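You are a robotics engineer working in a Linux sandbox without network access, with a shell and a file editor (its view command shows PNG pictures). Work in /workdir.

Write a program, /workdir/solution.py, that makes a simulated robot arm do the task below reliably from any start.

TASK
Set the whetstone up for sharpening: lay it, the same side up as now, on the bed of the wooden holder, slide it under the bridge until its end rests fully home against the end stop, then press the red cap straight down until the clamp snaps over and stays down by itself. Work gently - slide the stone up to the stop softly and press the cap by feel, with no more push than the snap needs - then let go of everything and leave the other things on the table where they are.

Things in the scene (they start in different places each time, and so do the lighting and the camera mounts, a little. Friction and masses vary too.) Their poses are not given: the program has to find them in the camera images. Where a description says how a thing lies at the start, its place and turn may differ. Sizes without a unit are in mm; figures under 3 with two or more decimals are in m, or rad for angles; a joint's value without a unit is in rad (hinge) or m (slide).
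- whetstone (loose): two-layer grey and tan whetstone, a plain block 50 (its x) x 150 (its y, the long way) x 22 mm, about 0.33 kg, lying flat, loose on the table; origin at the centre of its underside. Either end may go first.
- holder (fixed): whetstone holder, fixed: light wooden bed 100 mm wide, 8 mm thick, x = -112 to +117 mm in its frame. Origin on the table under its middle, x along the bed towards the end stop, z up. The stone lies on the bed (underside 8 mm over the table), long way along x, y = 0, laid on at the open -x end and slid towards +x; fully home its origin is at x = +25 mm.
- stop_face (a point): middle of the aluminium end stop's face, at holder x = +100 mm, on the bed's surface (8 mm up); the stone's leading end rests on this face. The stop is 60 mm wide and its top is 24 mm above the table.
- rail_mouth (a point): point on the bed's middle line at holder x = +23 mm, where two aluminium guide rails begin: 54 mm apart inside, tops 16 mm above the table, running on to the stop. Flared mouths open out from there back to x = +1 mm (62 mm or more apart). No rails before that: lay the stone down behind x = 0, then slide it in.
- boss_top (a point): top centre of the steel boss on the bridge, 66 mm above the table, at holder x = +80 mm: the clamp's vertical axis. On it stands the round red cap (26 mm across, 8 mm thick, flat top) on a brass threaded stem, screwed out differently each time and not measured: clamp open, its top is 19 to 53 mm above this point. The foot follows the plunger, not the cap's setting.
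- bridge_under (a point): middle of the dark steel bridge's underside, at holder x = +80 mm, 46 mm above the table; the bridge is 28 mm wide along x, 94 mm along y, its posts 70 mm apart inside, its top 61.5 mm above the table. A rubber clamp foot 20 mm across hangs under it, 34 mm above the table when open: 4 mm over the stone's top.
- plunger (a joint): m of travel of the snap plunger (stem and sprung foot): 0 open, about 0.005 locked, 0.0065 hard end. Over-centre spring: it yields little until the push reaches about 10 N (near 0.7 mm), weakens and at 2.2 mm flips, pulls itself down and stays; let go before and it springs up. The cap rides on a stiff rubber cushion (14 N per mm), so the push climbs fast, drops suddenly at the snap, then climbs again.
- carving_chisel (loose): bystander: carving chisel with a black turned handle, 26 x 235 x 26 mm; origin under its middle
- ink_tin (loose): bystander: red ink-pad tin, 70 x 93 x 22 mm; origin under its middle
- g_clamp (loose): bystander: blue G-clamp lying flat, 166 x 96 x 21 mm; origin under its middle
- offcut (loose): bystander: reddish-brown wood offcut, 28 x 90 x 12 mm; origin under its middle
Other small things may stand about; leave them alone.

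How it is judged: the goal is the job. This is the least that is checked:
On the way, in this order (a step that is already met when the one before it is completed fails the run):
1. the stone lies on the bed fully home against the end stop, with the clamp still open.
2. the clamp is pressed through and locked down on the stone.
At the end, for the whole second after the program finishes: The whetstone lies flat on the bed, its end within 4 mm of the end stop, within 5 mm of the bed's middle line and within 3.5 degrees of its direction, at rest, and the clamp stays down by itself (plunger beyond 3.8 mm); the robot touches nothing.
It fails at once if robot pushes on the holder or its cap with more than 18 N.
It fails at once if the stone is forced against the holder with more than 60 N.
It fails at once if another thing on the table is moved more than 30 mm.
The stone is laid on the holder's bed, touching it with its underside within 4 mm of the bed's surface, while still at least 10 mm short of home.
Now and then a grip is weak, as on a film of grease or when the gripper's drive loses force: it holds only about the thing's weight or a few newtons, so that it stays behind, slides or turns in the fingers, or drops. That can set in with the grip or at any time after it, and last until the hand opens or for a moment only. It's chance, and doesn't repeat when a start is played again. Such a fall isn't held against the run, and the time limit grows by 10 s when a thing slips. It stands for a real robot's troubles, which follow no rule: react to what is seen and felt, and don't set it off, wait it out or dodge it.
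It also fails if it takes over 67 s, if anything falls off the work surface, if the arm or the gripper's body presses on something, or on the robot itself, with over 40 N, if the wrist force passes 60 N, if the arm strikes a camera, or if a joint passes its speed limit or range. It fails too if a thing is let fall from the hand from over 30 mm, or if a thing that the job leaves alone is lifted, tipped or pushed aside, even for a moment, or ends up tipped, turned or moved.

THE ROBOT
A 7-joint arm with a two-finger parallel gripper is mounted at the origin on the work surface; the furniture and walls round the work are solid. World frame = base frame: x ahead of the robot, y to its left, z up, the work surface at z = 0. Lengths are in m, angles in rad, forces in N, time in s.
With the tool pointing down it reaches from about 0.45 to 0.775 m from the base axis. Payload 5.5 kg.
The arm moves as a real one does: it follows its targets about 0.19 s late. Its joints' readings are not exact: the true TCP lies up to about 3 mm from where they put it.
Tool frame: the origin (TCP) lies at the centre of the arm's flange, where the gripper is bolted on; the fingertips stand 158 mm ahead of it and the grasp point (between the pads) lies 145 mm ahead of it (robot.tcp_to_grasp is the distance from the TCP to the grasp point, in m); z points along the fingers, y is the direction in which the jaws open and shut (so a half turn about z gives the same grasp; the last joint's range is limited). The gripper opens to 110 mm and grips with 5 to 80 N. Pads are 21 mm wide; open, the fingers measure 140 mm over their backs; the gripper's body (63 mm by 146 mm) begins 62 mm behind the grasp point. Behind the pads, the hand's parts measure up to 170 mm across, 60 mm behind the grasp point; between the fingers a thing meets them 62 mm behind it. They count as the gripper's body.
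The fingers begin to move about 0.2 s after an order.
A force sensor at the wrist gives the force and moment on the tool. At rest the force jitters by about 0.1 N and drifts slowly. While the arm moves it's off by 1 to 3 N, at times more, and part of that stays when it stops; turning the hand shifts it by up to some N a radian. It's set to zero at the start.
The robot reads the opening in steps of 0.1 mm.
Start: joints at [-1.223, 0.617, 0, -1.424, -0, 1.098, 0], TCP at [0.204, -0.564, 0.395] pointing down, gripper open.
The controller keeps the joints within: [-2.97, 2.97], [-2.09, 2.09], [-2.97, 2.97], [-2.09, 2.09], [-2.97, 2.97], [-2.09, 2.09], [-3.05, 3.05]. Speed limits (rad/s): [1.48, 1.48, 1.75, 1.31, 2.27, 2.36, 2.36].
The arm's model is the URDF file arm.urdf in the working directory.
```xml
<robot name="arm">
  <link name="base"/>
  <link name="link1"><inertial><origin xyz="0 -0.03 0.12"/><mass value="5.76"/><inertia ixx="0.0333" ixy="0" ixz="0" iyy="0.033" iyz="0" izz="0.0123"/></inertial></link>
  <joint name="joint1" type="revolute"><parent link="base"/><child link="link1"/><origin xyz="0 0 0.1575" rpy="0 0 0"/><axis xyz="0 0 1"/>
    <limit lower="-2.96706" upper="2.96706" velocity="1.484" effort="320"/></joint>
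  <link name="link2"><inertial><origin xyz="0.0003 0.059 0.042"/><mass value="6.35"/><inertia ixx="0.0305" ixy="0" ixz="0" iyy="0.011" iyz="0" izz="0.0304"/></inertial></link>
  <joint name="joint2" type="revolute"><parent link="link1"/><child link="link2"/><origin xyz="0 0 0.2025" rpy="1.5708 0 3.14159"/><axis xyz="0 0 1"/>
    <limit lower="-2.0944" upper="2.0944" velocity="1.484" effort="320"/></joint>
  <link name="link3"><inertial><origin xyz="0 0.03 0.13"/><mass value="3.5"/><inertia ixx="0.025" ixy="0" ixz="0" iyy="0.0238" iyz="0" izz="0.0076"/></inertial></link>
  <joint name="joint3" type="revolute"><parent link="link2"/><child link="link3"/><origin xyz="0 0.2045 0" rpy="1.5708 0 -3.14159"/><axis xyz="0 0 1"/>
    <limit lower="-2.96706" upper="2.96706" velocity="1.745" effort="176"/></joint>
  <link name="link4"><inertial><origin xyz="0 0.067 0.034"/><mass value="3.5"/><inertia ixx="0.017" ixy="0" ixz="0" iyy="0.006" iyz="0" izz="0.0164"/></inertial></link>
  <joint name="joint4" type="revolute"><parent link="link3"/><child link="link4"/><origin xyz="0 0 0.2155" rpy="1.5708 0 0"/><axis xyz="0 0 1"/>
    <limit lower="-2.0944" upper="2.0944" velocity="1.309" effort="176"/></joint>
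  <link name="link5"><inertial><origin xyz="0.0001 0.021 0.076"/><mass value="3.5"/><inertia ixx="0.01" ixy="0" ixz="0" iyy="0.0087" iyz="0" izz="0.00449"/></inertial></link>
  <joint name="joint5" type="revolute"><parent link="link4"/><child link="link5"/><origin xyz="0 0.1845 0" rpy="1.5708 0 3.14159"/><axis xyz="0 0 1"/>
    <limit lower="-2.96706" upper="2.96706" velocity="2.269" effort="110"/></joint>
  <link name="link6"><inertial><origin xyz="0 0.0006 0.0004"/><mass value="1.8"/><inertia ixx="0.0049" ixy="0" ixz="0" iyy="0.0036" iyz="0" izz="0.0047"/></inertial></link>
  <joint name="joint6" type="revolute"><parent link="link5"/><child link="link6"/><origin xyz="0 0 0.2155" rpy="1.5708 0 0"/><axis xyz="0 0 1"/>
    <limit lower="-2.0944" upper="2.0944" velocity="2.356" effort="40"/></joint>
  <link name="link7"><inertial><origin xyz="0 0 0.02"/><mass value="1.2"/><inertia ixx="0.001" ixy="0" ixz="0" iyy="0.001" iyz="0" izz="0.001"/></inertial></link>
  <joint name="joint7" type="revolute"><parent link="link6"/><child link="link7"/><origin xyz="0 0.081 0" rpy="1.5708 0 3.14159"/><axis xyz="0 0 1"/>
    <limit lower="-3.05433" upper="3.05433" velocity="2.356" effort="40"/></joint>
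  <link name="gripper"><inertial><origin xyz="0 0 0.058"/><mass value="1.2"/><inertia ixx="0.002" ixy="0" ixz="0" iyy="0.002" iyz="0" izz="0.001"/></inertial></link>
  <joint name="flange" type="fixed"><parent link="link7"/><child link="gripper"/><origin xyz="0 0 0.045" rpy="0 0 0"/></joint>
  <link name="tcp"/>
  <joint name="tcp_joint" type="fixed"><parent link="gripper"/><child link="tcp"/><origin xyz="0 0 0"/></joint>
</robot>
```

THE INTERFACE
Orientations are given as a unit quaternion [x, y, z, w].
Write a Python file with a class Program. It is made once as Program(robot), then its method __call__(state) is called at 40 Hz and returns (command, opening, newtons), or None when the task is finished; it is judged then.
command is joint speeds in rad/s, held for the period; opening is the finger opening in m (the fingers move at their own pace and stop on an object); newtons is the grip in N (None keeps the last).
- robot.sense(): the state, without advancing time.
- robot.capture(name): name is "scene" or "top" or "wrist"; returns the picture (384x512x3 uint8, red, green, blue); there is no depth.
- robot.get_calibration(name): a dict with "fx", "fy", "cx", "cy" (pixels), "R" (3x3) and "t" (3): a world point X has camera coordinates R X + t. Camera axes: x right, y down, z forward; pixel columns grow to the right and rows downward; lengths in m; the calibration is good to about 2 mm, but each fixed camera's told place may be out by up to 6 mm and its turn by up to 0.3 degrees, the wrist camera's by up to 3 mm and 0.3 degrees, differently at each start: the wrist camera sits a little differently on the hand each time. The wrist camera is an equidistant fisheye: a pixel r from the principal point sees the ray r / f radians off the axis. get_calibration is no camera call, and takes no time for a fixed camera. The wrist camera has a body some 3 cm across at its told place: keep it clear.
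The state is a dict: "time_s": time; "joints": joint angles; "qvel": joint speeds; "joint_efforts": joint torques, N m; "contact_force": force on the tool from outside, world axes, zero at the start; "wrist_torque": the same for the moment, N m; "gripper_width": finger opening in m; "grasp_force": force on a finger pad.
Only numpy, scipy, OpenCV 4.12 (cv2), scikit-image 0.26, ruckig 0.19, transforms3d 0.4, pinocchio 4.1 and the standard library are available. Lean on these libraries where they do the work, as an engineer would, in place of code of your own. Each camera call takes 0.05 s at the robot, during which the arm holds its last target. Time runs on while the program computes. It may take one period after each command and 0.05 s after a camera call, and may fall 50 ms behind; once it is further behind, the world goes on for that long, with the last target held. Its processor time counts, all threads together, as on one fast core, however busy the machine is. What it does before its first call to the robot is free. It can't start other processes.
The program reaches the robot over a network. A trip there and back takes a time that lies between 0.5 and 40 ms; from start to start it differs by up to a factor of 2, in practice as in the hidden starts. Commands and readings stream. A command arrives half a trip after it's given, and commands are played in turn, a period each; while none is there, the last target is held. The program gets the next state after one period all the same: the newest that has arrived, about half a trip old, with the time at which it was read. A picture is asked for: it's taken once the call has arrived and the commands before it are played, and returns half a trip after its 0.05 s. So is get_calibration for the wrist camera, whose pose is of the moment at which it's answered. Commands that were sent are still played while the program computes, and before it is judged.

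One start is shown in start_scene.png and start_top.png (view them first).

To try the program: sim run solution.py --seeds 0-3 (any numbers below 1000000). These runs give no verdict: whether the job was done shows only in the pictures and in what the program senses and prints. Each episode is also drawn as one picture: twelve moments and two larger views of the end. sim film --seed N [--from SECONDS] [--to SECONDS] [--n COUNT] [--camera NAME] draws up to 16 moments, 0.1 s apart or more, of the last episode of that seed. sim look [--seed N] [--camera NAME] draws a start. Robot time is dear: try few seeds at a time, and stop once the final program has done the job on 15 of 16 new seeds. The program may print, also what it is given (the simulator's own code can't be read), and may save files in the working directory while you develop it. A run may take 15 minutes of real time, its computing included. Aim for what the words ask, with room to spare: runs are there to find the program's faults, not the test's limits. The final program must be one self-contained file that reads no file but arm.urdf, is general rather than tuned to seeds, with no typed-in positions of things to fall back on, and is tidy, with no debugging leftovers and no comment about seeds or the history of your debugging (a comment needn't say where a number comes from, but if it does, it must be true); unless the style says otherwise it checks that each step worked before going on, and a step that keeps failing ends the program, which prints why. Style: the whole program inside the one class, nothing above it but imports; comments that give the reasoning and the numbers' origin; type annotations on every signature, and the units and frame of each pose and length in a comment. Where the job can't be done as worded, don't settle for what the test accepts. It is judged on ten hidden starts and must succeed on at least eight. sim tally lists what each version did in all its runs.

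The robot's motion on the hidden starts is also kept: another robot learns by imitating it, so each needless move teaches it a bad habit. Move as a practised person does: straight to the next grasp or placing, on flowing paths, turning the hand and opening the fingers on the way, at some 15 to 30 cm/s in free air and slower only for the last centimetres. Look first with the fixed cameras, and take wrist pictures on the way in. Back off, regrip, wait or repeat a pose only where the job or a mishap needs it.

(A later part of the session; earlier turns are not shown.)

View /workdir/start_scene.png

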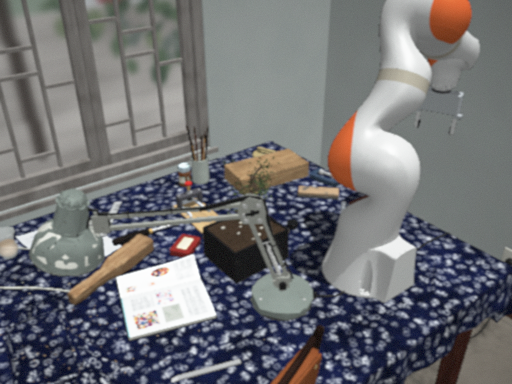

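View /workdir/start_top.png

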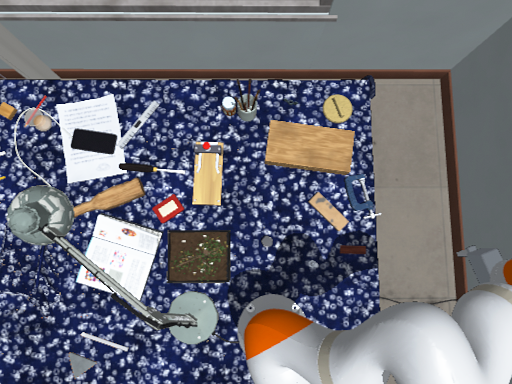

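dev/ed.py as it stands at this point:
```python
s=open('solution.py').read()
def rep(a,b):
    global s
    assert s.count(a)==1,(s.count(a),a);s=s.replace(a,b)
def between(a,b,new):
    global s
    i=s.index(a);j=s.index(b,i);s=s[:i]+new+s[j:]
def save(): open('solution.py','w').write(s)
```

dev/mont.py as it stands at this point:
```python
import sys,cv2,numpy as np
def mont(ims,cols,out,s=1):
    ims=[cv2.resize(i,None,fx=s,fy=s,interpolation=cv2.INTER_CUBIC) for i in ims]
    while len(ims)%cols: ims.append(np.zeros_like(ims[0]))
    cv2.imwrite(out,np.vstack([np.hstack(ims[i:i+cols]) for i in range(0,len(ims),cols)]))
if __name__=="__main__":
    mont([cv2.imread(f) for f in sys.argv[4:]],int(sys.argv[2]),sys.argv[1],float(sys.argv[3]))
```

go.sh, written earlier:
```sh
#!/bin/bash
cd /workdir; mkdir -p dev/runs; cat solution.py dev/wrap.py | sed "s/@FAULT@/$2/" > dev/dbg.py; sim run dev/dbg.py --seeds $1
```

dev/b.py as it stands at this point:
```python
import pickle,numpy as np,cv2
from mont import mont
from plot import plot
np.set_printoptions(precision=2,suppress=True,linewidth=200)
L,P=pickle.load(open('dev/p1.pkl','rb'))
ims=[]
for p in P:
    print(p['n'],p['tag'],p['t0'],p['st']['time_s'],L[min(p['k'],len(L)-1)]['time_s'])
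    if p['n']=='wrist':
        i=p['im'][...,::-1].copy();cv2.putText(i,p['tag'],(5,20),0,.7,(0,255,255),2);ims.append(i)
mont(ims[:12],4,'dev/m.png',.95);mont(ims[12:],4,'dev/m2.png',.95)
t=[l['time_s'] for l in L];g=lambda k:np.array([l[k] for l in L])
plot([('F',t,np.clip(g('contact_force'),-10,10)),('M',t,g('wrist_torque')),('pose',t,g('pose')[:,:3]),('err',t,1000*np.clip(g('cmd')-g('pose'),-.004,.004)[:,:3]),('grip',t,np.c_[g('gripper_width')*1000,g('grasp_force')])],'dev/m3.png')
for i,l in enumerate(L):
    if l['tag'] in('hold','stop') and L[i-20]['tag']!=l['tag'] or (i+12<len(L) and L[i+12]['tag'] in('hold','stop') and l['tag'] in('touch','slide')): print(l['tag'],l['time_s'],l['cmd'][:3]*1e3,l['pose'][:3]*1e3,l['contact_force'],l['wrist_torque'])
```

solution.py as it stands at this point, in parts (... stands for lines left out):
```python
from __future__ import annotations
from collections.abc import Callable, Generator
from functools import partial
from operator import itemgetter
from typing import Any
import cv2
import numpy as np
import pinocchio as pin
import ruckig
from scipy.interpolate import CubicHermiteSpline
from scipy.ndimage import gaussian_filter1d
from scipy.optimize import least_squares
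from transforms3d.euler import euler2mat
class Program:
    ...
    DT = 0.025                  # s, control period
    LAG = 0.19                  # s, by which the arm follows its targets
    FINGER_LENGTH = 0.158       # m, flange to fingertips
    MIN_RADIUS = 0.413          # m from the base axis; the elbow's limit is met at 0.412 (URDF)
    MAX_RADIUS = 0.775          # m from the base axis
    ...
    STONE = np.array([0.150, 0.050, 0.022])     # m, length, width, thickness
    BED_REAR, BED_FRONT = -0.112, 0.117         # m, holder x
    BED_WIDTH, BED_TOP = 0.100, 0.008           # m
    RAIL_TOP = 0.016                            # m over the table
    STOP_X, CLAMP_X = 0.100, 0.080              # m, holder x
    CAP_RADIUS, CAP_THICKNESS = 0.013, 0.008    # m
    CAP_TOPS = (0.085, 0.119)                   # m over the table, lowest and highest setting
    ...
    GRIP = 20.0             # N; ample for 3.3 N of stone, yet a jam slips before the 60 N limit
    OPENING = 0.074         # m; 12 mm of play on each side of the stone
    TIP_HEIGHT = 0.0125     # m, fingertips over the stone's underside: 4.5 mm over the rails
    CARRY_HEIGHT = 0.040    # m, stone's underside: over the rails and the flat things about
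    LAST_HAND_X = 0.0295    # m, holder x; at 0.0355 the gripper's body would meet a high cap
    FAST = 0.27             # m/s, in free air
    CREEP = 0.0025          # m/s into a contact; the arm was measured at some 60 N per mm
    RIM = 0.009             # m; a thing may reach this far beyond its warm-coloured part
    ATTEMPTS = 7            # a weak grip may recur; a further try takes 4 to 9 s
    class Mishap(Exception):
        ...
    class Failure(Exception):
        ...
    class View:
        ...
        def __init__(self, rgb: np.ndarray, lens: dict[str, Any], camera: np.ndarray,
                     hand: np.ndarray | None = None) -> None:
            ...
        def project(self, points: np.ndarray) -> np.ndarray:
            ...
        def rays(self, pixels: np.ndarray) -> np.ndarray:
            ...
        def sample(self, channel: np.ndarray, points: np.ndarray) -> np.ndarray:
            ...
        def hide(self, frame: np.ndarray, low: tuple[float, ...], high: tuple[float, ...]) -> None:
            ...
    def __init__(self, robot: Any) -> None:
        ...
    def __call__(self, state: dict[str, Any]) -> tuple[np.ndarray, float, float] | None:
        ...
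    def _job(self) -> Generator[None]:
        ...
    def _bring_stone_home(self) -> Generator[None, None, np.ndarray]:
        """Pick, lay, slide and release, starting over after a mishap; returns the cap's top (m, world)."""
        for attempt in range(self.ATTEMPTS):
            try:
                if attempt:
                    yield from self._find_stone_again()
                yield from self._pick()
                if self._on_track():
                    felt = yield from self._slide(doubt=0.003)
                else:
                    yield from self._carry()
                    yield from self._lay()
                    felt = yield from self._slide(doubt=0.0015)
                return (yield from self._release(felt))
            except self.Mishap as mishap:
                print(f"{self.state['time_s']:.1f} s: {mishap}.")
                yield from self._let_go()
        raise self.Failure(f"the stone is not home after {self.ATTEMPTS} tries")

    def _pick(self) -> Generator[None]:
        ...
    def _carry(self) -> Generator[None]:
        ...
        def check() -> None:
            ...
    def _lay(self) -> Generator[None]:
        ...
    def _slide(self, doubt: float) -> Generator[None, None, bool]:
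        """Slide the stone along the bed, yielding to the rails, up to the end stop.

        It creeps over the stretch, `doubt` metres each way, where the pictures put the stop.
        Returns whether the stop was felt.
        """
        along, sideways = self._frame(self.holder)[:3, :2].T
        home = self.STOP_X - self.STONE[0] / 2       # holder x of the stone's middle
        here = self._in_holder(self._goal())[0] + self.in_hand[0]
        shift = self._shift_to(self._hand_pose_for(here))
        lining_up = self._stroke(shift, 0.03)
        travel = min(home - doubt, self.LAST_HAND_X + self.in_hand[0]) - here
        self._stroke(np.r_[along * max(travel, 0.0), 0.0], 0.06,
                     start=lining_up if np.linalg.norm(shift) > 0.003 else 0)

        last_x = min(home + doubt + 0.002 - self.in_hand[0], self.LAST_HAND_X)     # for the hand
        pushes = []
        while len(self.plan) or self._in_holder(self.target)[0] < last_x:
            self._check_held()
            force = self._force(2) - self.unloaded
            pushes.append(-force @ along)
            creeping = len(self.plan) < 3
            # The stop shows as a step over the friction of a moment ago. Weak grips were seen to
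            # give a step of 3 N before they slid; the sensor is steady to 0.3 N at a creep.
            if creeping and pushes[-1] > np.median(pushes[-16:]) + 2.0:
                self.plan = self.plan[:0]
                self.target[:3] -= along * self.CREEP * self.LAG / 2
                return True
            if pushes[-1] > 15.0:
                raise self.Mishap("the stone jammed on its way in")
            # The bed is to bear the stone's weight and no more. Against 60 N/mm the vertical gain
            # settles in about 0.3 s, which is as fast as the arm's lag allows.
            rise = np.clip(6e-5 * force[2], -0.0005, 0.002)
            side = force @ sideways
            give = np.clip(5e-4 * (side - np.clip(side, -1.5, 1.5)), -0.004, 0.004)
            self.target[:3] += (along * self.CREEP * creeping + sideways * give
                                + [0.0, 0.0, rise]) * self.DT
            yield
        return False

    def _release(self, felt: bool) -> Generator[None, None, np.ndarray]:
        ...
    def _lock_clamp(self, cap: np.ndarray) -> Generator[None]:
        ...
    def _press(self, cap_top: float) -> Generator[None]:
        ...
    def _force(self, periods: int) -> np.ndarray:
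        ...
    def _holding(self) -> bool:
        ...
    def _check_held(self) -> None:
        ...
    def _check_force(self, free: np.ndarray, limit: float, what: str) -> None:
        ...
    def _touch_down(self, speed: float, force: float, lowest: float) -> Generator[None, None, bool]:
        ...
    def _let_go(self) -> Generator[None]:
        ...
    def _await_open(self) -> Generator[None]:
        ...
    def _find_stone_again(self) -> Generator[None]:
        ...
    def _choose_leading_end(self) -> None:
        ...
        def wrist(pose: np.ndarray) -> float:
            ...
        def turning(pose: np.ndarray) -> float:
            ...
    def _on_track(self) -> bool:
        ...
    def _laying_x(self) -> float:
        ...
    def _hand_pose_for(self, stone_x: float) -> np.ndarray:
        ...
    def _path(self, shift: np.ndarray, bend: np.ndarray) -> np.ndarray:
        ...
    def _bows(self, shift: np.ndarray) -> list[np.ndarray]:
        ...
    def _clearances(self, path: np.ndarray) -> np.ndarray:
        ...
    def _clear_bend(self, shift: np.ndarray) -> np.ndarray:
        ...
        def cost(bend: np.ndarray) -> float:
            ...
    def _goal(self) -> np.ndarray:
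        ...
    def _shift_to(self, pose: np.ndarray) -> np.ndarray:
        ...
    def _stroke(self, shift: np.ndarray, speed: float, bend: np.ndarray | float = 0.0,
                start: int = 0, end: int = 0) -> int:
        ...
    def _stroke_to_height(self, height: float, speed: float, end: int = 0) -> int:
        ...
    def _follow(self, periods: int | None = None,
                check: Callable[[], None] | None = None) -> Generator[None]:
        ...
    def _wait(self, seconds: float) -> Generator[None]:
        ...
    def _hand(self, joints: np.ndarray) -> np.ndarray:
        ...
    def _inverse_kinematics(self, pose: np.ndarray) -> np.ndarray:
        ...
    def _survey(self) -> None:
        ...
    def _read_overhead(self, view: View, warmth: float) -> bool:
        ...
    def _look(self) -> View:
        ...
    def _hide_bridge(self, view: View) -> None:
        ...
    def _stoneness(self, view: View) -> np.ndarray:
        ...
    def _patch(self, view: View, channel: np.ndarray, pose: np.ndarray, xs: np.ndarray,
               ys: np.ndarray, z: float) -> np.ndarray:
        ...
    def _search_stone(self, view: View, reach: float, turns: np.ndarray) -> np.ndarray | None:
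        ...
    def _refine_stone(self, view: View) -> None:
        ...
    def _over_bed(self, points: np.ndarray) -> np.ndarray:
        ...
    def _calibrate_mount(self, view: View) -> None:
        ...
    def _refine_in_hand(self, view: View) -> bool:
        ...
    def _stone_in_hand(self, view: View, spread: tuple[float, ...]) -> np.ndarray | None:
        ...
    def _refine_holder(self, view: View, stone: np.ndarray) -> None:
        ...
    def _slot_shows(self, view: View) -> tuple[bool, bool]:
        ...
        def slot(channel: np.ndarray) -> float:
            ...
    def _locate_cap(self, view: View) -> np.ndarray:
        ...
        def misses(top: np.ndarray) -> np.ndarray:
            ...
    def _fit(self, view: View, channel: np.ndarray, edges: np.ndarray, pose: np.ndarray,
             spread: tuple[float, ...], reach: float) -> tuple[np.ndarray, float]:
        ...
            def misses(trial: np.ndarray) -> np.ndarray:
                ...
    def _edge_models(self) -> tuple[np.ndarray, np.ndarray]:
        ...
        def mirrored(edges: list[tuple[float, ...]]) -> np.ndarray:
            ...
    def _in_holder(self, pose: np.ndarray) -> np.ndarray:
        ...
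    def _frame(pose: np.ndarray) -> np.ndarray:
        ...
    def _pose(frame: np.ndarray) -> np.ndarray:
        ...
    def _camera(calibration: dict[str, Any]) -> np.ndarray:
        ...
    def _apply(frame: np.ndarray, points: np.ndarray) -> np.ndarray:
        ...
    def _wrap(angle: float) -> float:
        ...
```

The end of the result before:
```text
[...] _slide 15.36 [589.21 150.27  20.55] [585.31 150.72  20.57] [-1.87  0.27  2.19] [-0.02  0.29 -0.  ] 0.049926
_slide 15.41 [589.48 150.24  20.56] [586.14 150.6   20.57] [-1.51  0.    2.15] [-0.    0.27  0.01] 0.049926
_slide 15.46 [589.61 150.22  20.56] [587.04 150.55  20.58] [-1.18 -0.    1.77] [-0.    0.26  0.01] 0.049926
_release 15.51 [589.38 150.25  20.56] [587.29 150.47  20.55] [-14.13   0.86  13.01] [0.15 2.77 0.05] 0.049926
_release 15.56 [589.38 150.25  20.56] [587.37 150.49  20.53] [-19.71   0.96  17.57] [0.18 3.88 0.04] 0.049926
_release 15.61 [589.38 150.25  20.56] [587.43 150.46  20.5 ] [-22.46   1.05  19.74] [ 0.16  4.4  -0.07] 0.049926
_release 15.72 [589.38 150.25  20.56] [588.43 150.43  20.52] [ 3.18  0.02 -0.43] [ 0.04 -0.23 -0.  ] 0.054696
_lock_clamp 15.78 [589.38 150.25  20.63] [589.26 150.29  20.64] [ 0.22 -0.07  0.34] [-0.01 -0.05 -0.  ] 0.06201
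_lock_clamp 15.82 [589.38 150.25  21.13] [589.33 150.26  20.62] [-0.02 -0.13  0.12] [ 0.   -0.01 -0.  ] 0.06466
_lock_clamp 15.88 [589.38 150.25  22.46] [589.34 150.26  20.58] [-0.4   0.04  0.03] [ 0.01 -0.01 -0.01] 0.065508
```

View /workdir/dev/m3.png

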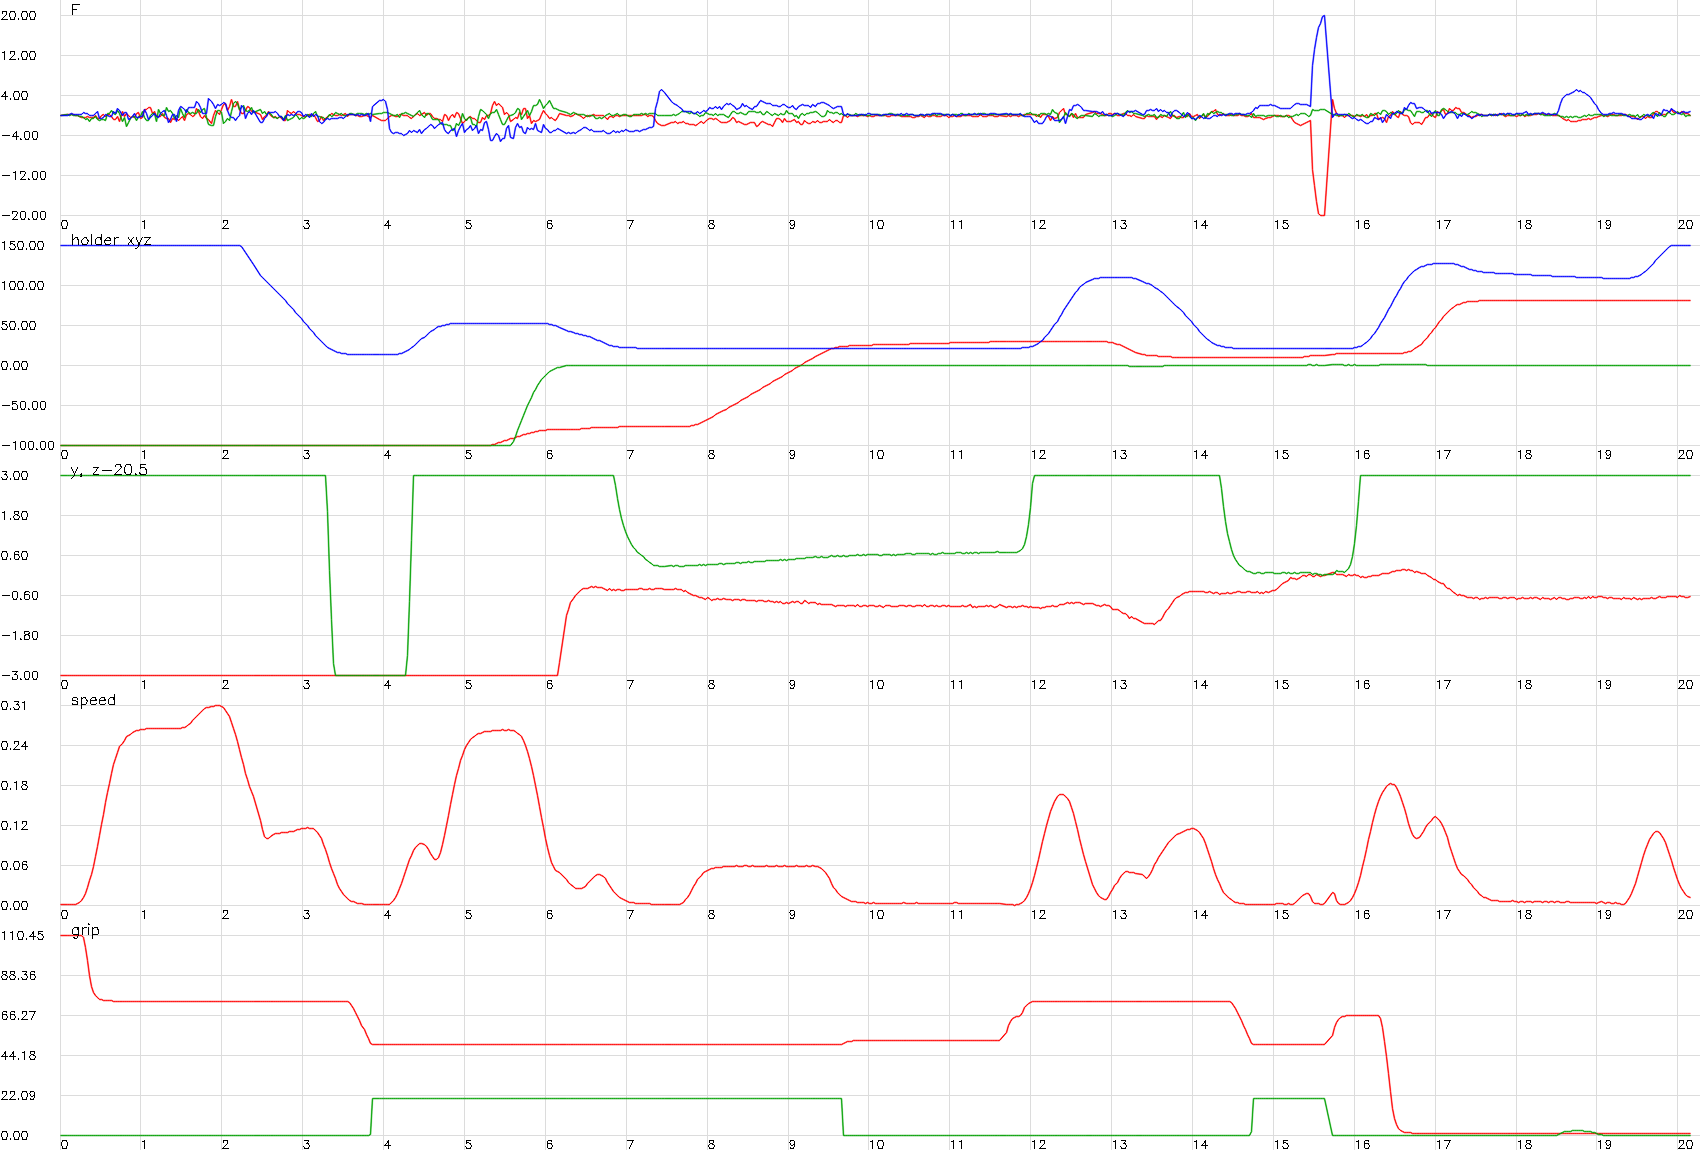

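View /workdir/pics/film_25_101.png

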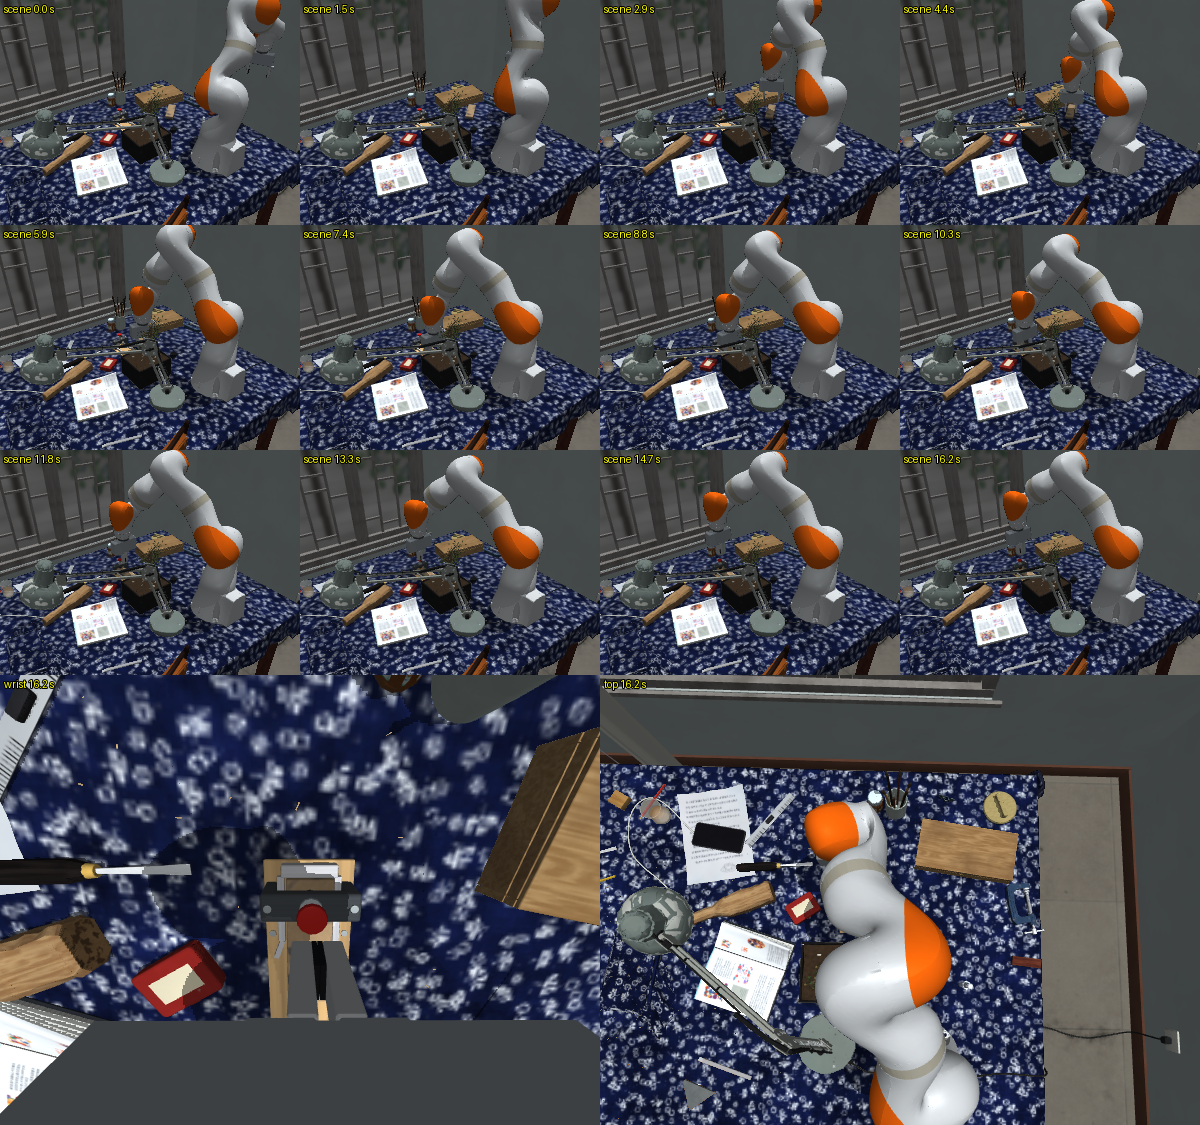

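```bash
cd /workdir; cat > dev/ed11.py <<'E'
from ed import *
rep('''                    felt = yield from self._slide(doubt=0.003)
''','''                    # Half hidden by the bridge, the stone may be misplaced by 5 mm.
                    felt = yield from self._slide(doubt=0.007)
''')
rep('''                self.target[:3] -= along * self.CREEP * self.LAG / 2
''','''                # The target's lead over the arm is cut to 0.25 mm, which leaves a light push.
                lead = (self.target[:3] - self._hand(self.state["joints"])[:3, 3]) @ along
                self.target[:3] -= along * (lead - 0.00025)
''')
save()
E
python dev/ed11.py; dev/go.sh 25 _slide,1.9,3,0.052,20; sim run solution.py --seeds 200-207
```

```text
seed 25: ran (22.16 s)
  peaks (forces smoothed over 0.04 s; joint_speed as a share of its limit): {'wrist_N': 6.15, 'joint_speed': 0.43}
  printed:
    11.7 s: the stone has not reached the end stop.
    Done: the stone is home and the clamp is locked.
    log 0.5683_0.1503
seed 25 drawn, picture: /workdir/pics/film_26_25.png
1 run
seed 200: ran (16.37 s)
  peaks (forces smoothed over 0.04 s; joint_speed as a share of its limit): {'wrist_N': 5.54, 'joint_speed': 0.44}
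  printed:
    Done: the stone is home and the clamp is locked.
seed 201: ran (16.39 s)
  peaks (forces smoothed over 0.04 s; joint_speed as a share of its limit): {'wrist_N': 5.42, 'joint_speed': 0.43}
  printed:
    Done: the stone is home and the clamp is locked.
seed 202: ran (16.73 s)
  peaks (forces smoothed over 0.04 s; joint_speed as a share of its limit): {'wrist_N': 5.92, 'joint_speed': 0.59}
  printed:
    Done: the stone is home and the clamp is locked.
seed 203: ran (19.75 s)
  peaks (forces smoothed over 0.04 s; joint_speed as a share of its limit): {'wrist_N': 5.33, 'joint_speed': 0.6}
  printed:
    4.7 s: the stone slipped out of the fingers.
    Done: the stone is home and the clamp is locked.
seed 204: ran (16.34 s)
  peaks (forces smoothed over 0.04 s; joint_speed as a share of its limit): {'wrist_N': 5.18, 'joint_speed': 0.39}
  printed:
    Done: the stone is home and the clamp is locked.
seed 205: ran (16.34 s)
  peaks (forces smoothed over 0.04 s; joint_speed as a share of its limit): {'wrist_N': 5.12, 'joint_speed': 0.57}
  printed:
    Done: the stone is home and the clamp is locked.
seed 206: ran (16.21 s)
  peaks (forces smoothed over 0.04 s; joint_speed as a share of its limit): {'wrist_N': 5.8, 'joint_speed': 0.54}
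  printed:
    Done: the stone is home and the clamp is locked.
seed 207: ran (16.45 s, 0.05 s of it while the program computed)
  peaks (forces smoothed over 0.04 s; joint_speed as a share of its limit): {'wrist_N': 5.75, 'joint_speed': 0.4}
  printed:
    Done: the stone is home and the clamp is locked.
seed 200 drawn, picture: /workdir/pics/film_34_200.png
seed 201 drawn, picture: /workdir/pics/film_34_201.png
seed 202 drawn, picture: /workdir/pics/film_34_202.png
seed 203 drawn, picture: /workdir/pics/film_34_203.png
seed 204 drawn, picture: /workdir/pics/film_34_204.png
seed 205 drawn, picture: /workdir/pics/film_34_205.png
seed 206 drawn, picture: /workdir/pics/film_34_206.png
seed 207 drawn, picture: /workdir/pics/film_34_207.png
8 run
```

```bash
cd /workdir; sim run solution.py --seeds 208-215 | grep -v drawn; python - <<'E'
import sys;sys.path.insert(0,'dev')
import cv2,glob,os
from mont import mont
a=[];b=[]
for s in range(200,216):
    i=cv2.imread(max(glob.glob(f'pics/film_*_{s}.png'),key=os.path.getmtime));w=i[675+160:675+300,240:390].copy();w=cv2.resize(w,None,fx=3,fy=3,interpolation=cv2.INTER_CUBIC);cv2.putText(w,str(s),(5,25),0,.8,(0,255,255),2);a.append(w);b.append(i[675+60:675+380,640:1080])
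mont(a,4,'dev/m.png');mont(b,4,'dev/m2.png')
E
sim tally | tail -8
```

View /workdir/dev/m.png

View /workdir/dev/m2.png

```text
seed 208: ran (16.91 s)
  peaks (forces smoothed over 0.04 s; joint_speed as a share of its limit): {'wrist_N': 5.44, 'joint_speed': 0.51}
  printed:
    Done: the stone is home and the clamp is locked.
seed 209: ran (16.59 s, 0.06 s of it while the program computed)
  peaks (forces smoothed over 0.04 s; joint_speed as a share of its limit): {'wrist_N': 5.31, 'joint_speed': 0.48}
  printed:
    Done: the stone is home and the clamp is locked.
seed 210: ran (16.25 s)
  peaks (forces smoothed over 0.04 s; joint_speed as a share of its limit): {'wrist_N': 5.63, 'joint_speed': 0.44}
  printed:
    Done: the stone is home and the clamp is locked.
seed 211: ran (17.39 s)
  peaks (forces smoothed over 0.04 s; joint_speed as a share of its limit): {'wrist_N': 9.32, 'joint_speed': 0.43}
  printed:
    Done: the stone is home and the clamp is locked.
seed 212: ran (27.2 s)
  peaks (forces smoothed over 0.04 s; joint_speed as a share of its limit): {'wrist_N': 33.56, 'joint_speed': 0.74}
  printed:
    5.7 s: the carried stone met something.
    14.1 s: the stone jammed on its way in.
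    Done: the stone is home and the clamp is locked.
seed 213: ran (16.47 s)
  peaks (forces smoothed over 0.04 s; joint_speed as a share of its limit): {'wrist_N': 5.9, 'joint_speed': 0.57}
  printed:
    Done: the stone is home and the clamp is locked.
seed 214: ran (16.31 s, 0.05 s of it while the program computed)
  peaks (forces smoothed over 0.04 s; joint_speed as a share of its limit): {'wrist_N': 6.2, 'joint_speed': 0.56}
  printed:
    Done: the stone is home and the clamp is locked.
seed 215: ran (16.3 s)
  peaks (forces smoothed over 0.04 s; joint_speed as a share of its limit): {'wrist_N': 6.72, 'joint_speed': 0.48}
  printed:
    Done: the stone is home and the clamp is locked.
8 run
version 8, dev/dbg.py: 1 runs, on seeds 27; peak wrist force 12 N, highest fall 21 mm, largest shift of a thing to be left alone 0 mm
version 9, dev/dbg.py: 1 runs, on seeds 24; peak wrist force 18 N, highest fall 10 mm, largest shift of a thing to be left alone 0 mm
version 10, dev/dbg.py: 1 runs, on seeds 20; peak wrist force 7 N, highest fall 0 mm, largest shift of a thing to be left alone 0 mm
version 11, dev/dbg.py: 1 runs, on seeds 25; peak wrist force 5 N, highest fall 0 mm, largest shift of a thing to be left alone 0 mm
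version 12, dev/dbg.py: 1 runs, on seeds 25; peak wrist force 31 N, highest fall 0 mm, largest shift of a thing to be left alone 0 mm
version 13, solution.py: 4 runs, on seeds 100-103; peak wrist force 7 N, highest fall 0 mm, largest shift of a thing to be left alone 0 mm
version 14, dev/dbg.py: 1 runs, on seeds 25; peak wrist force 6 N, highest fall 0 mm, largest shift of a thing to be left alone 0 mm
version 15, solution.py as it stands: 16 runs, on seeds 200-215; peak wrist force 34 N, highest fall 10 mm, largest shift of a thing to be left alone 0 mm
```

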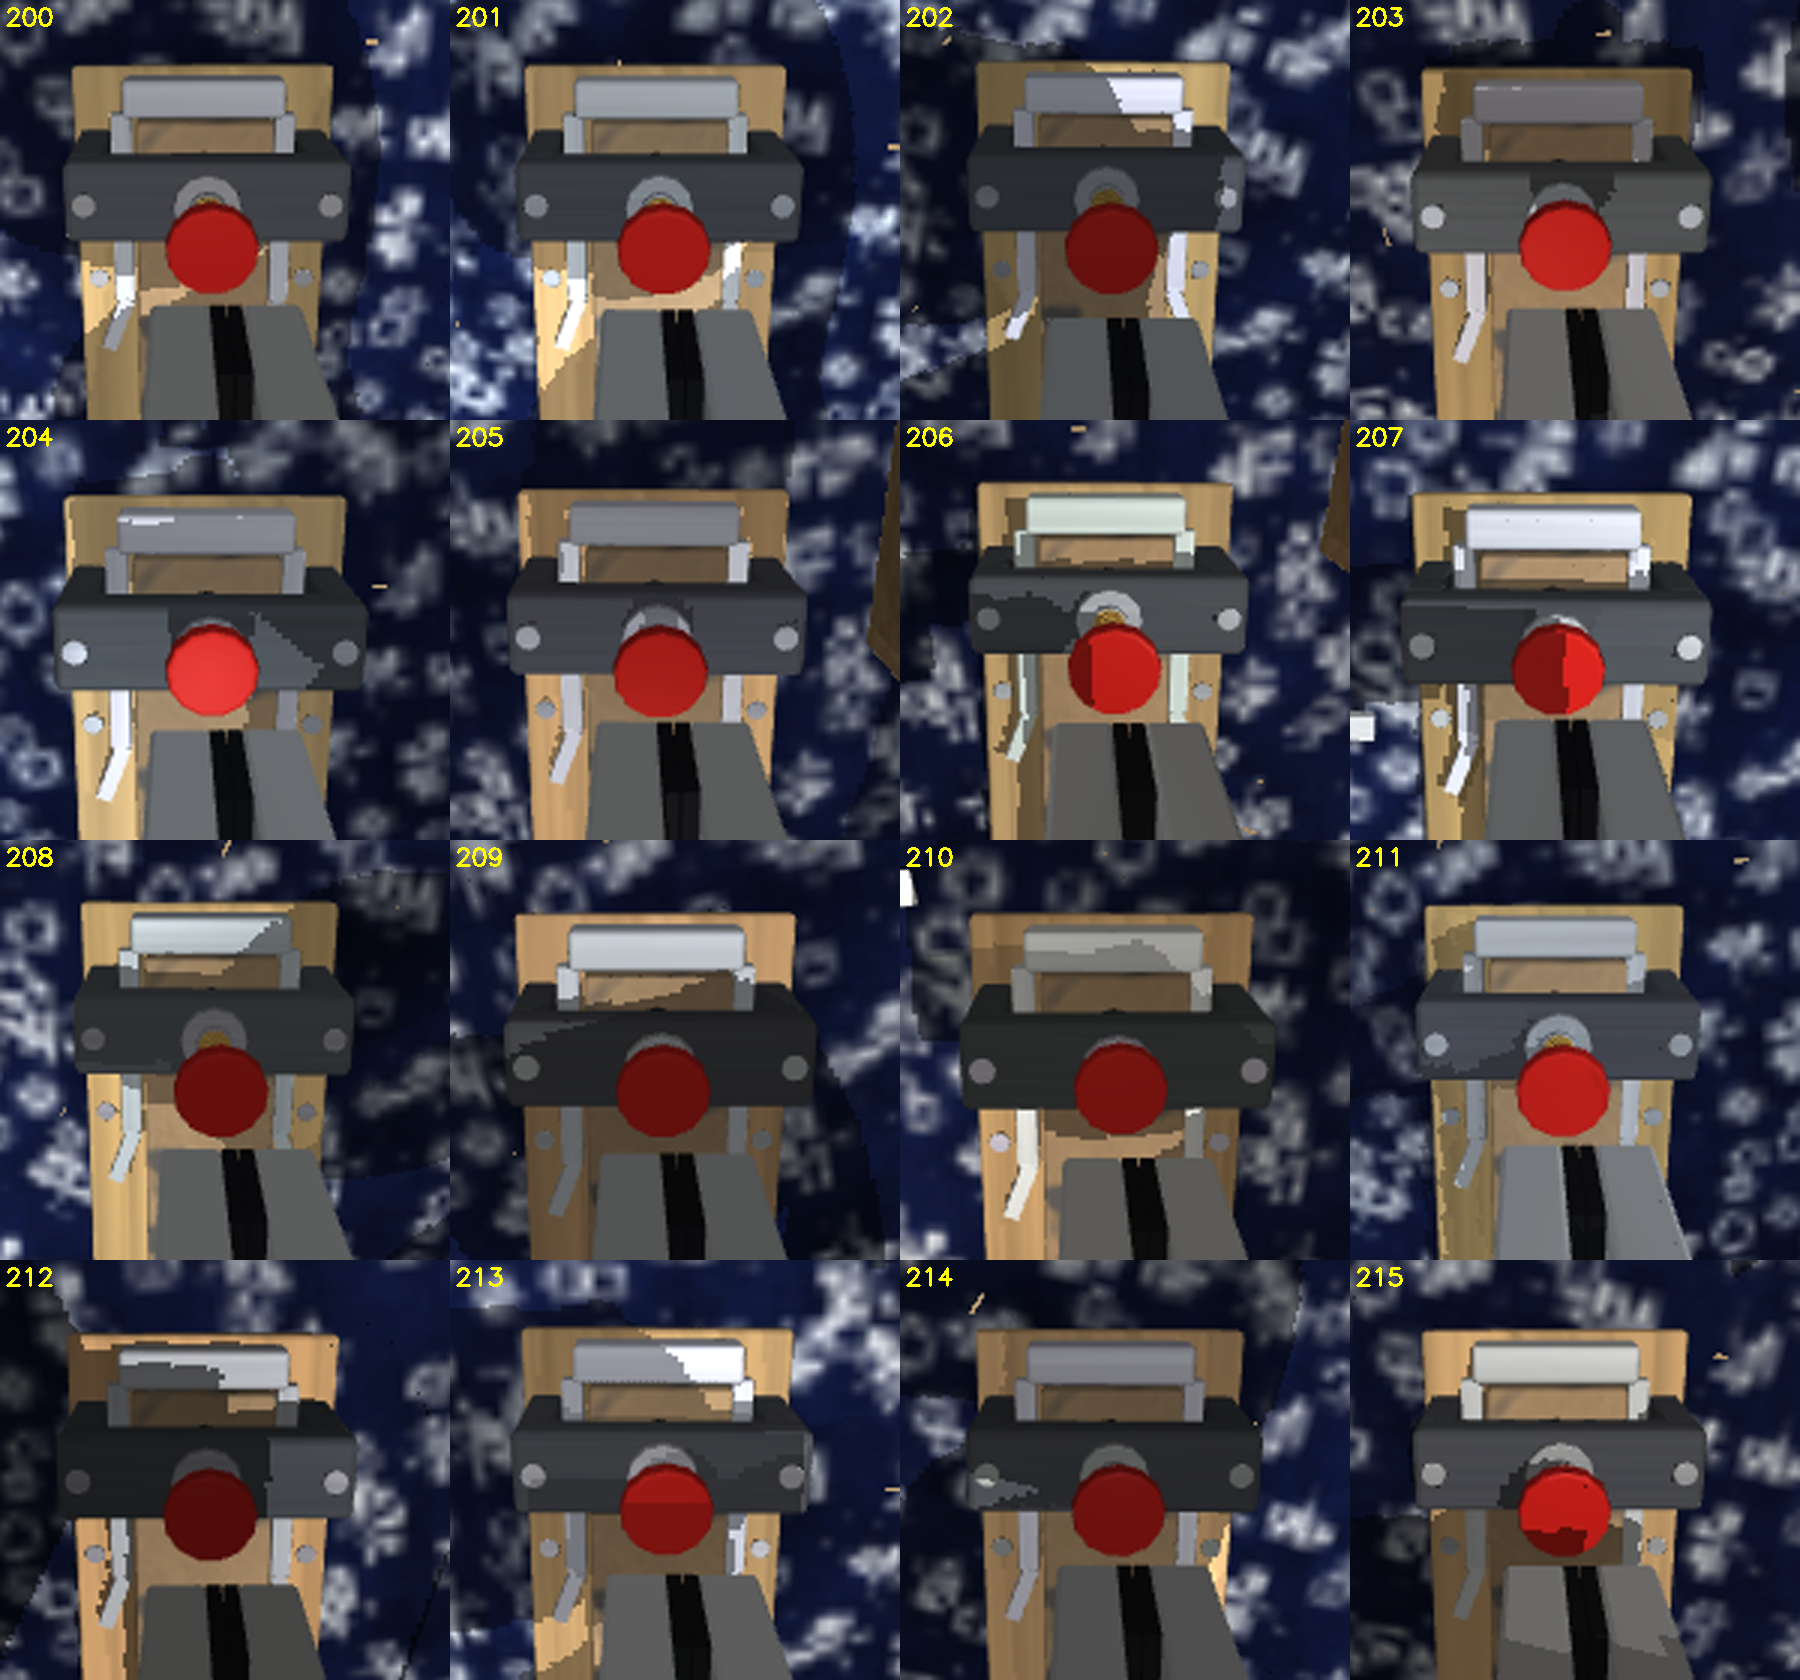

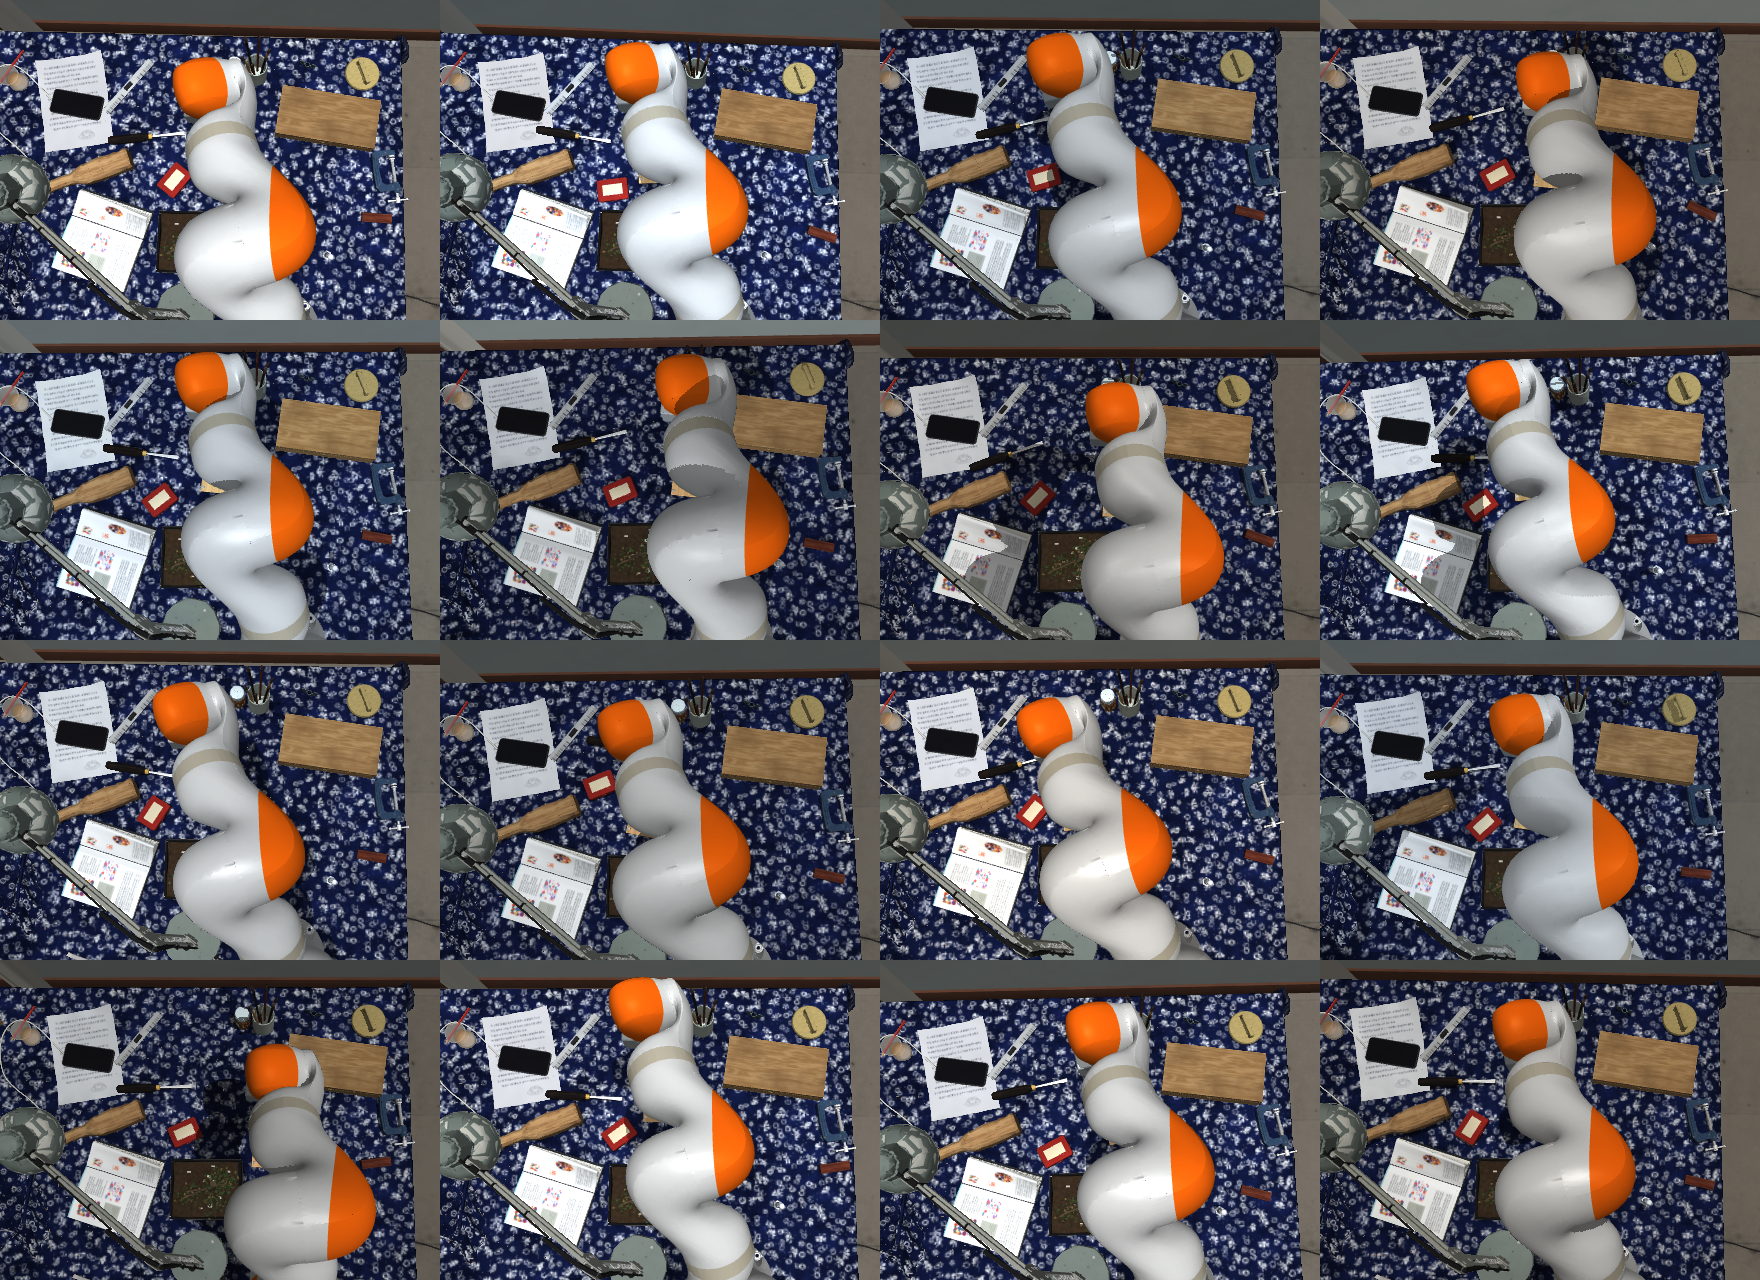

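```bash
cd /workdir; sim film --seed 212 --from 4.2 --to 7.2 --n 16 --camera wrist; sim film --seed 212 --from 7.5 --to 15 --n 16 --camera wrist; sim look --seed 212 --camera top
```

```text
picture: /workdir/pics/part_0_212.png
picture: /workdir/pics/part_1_212.png
picture: /workdir/pics/look_49.png
```

View /workdir/pics/part_0_212.png

View /workdir/pics/part_1_212.png

View /workdir/pics/look_49.png

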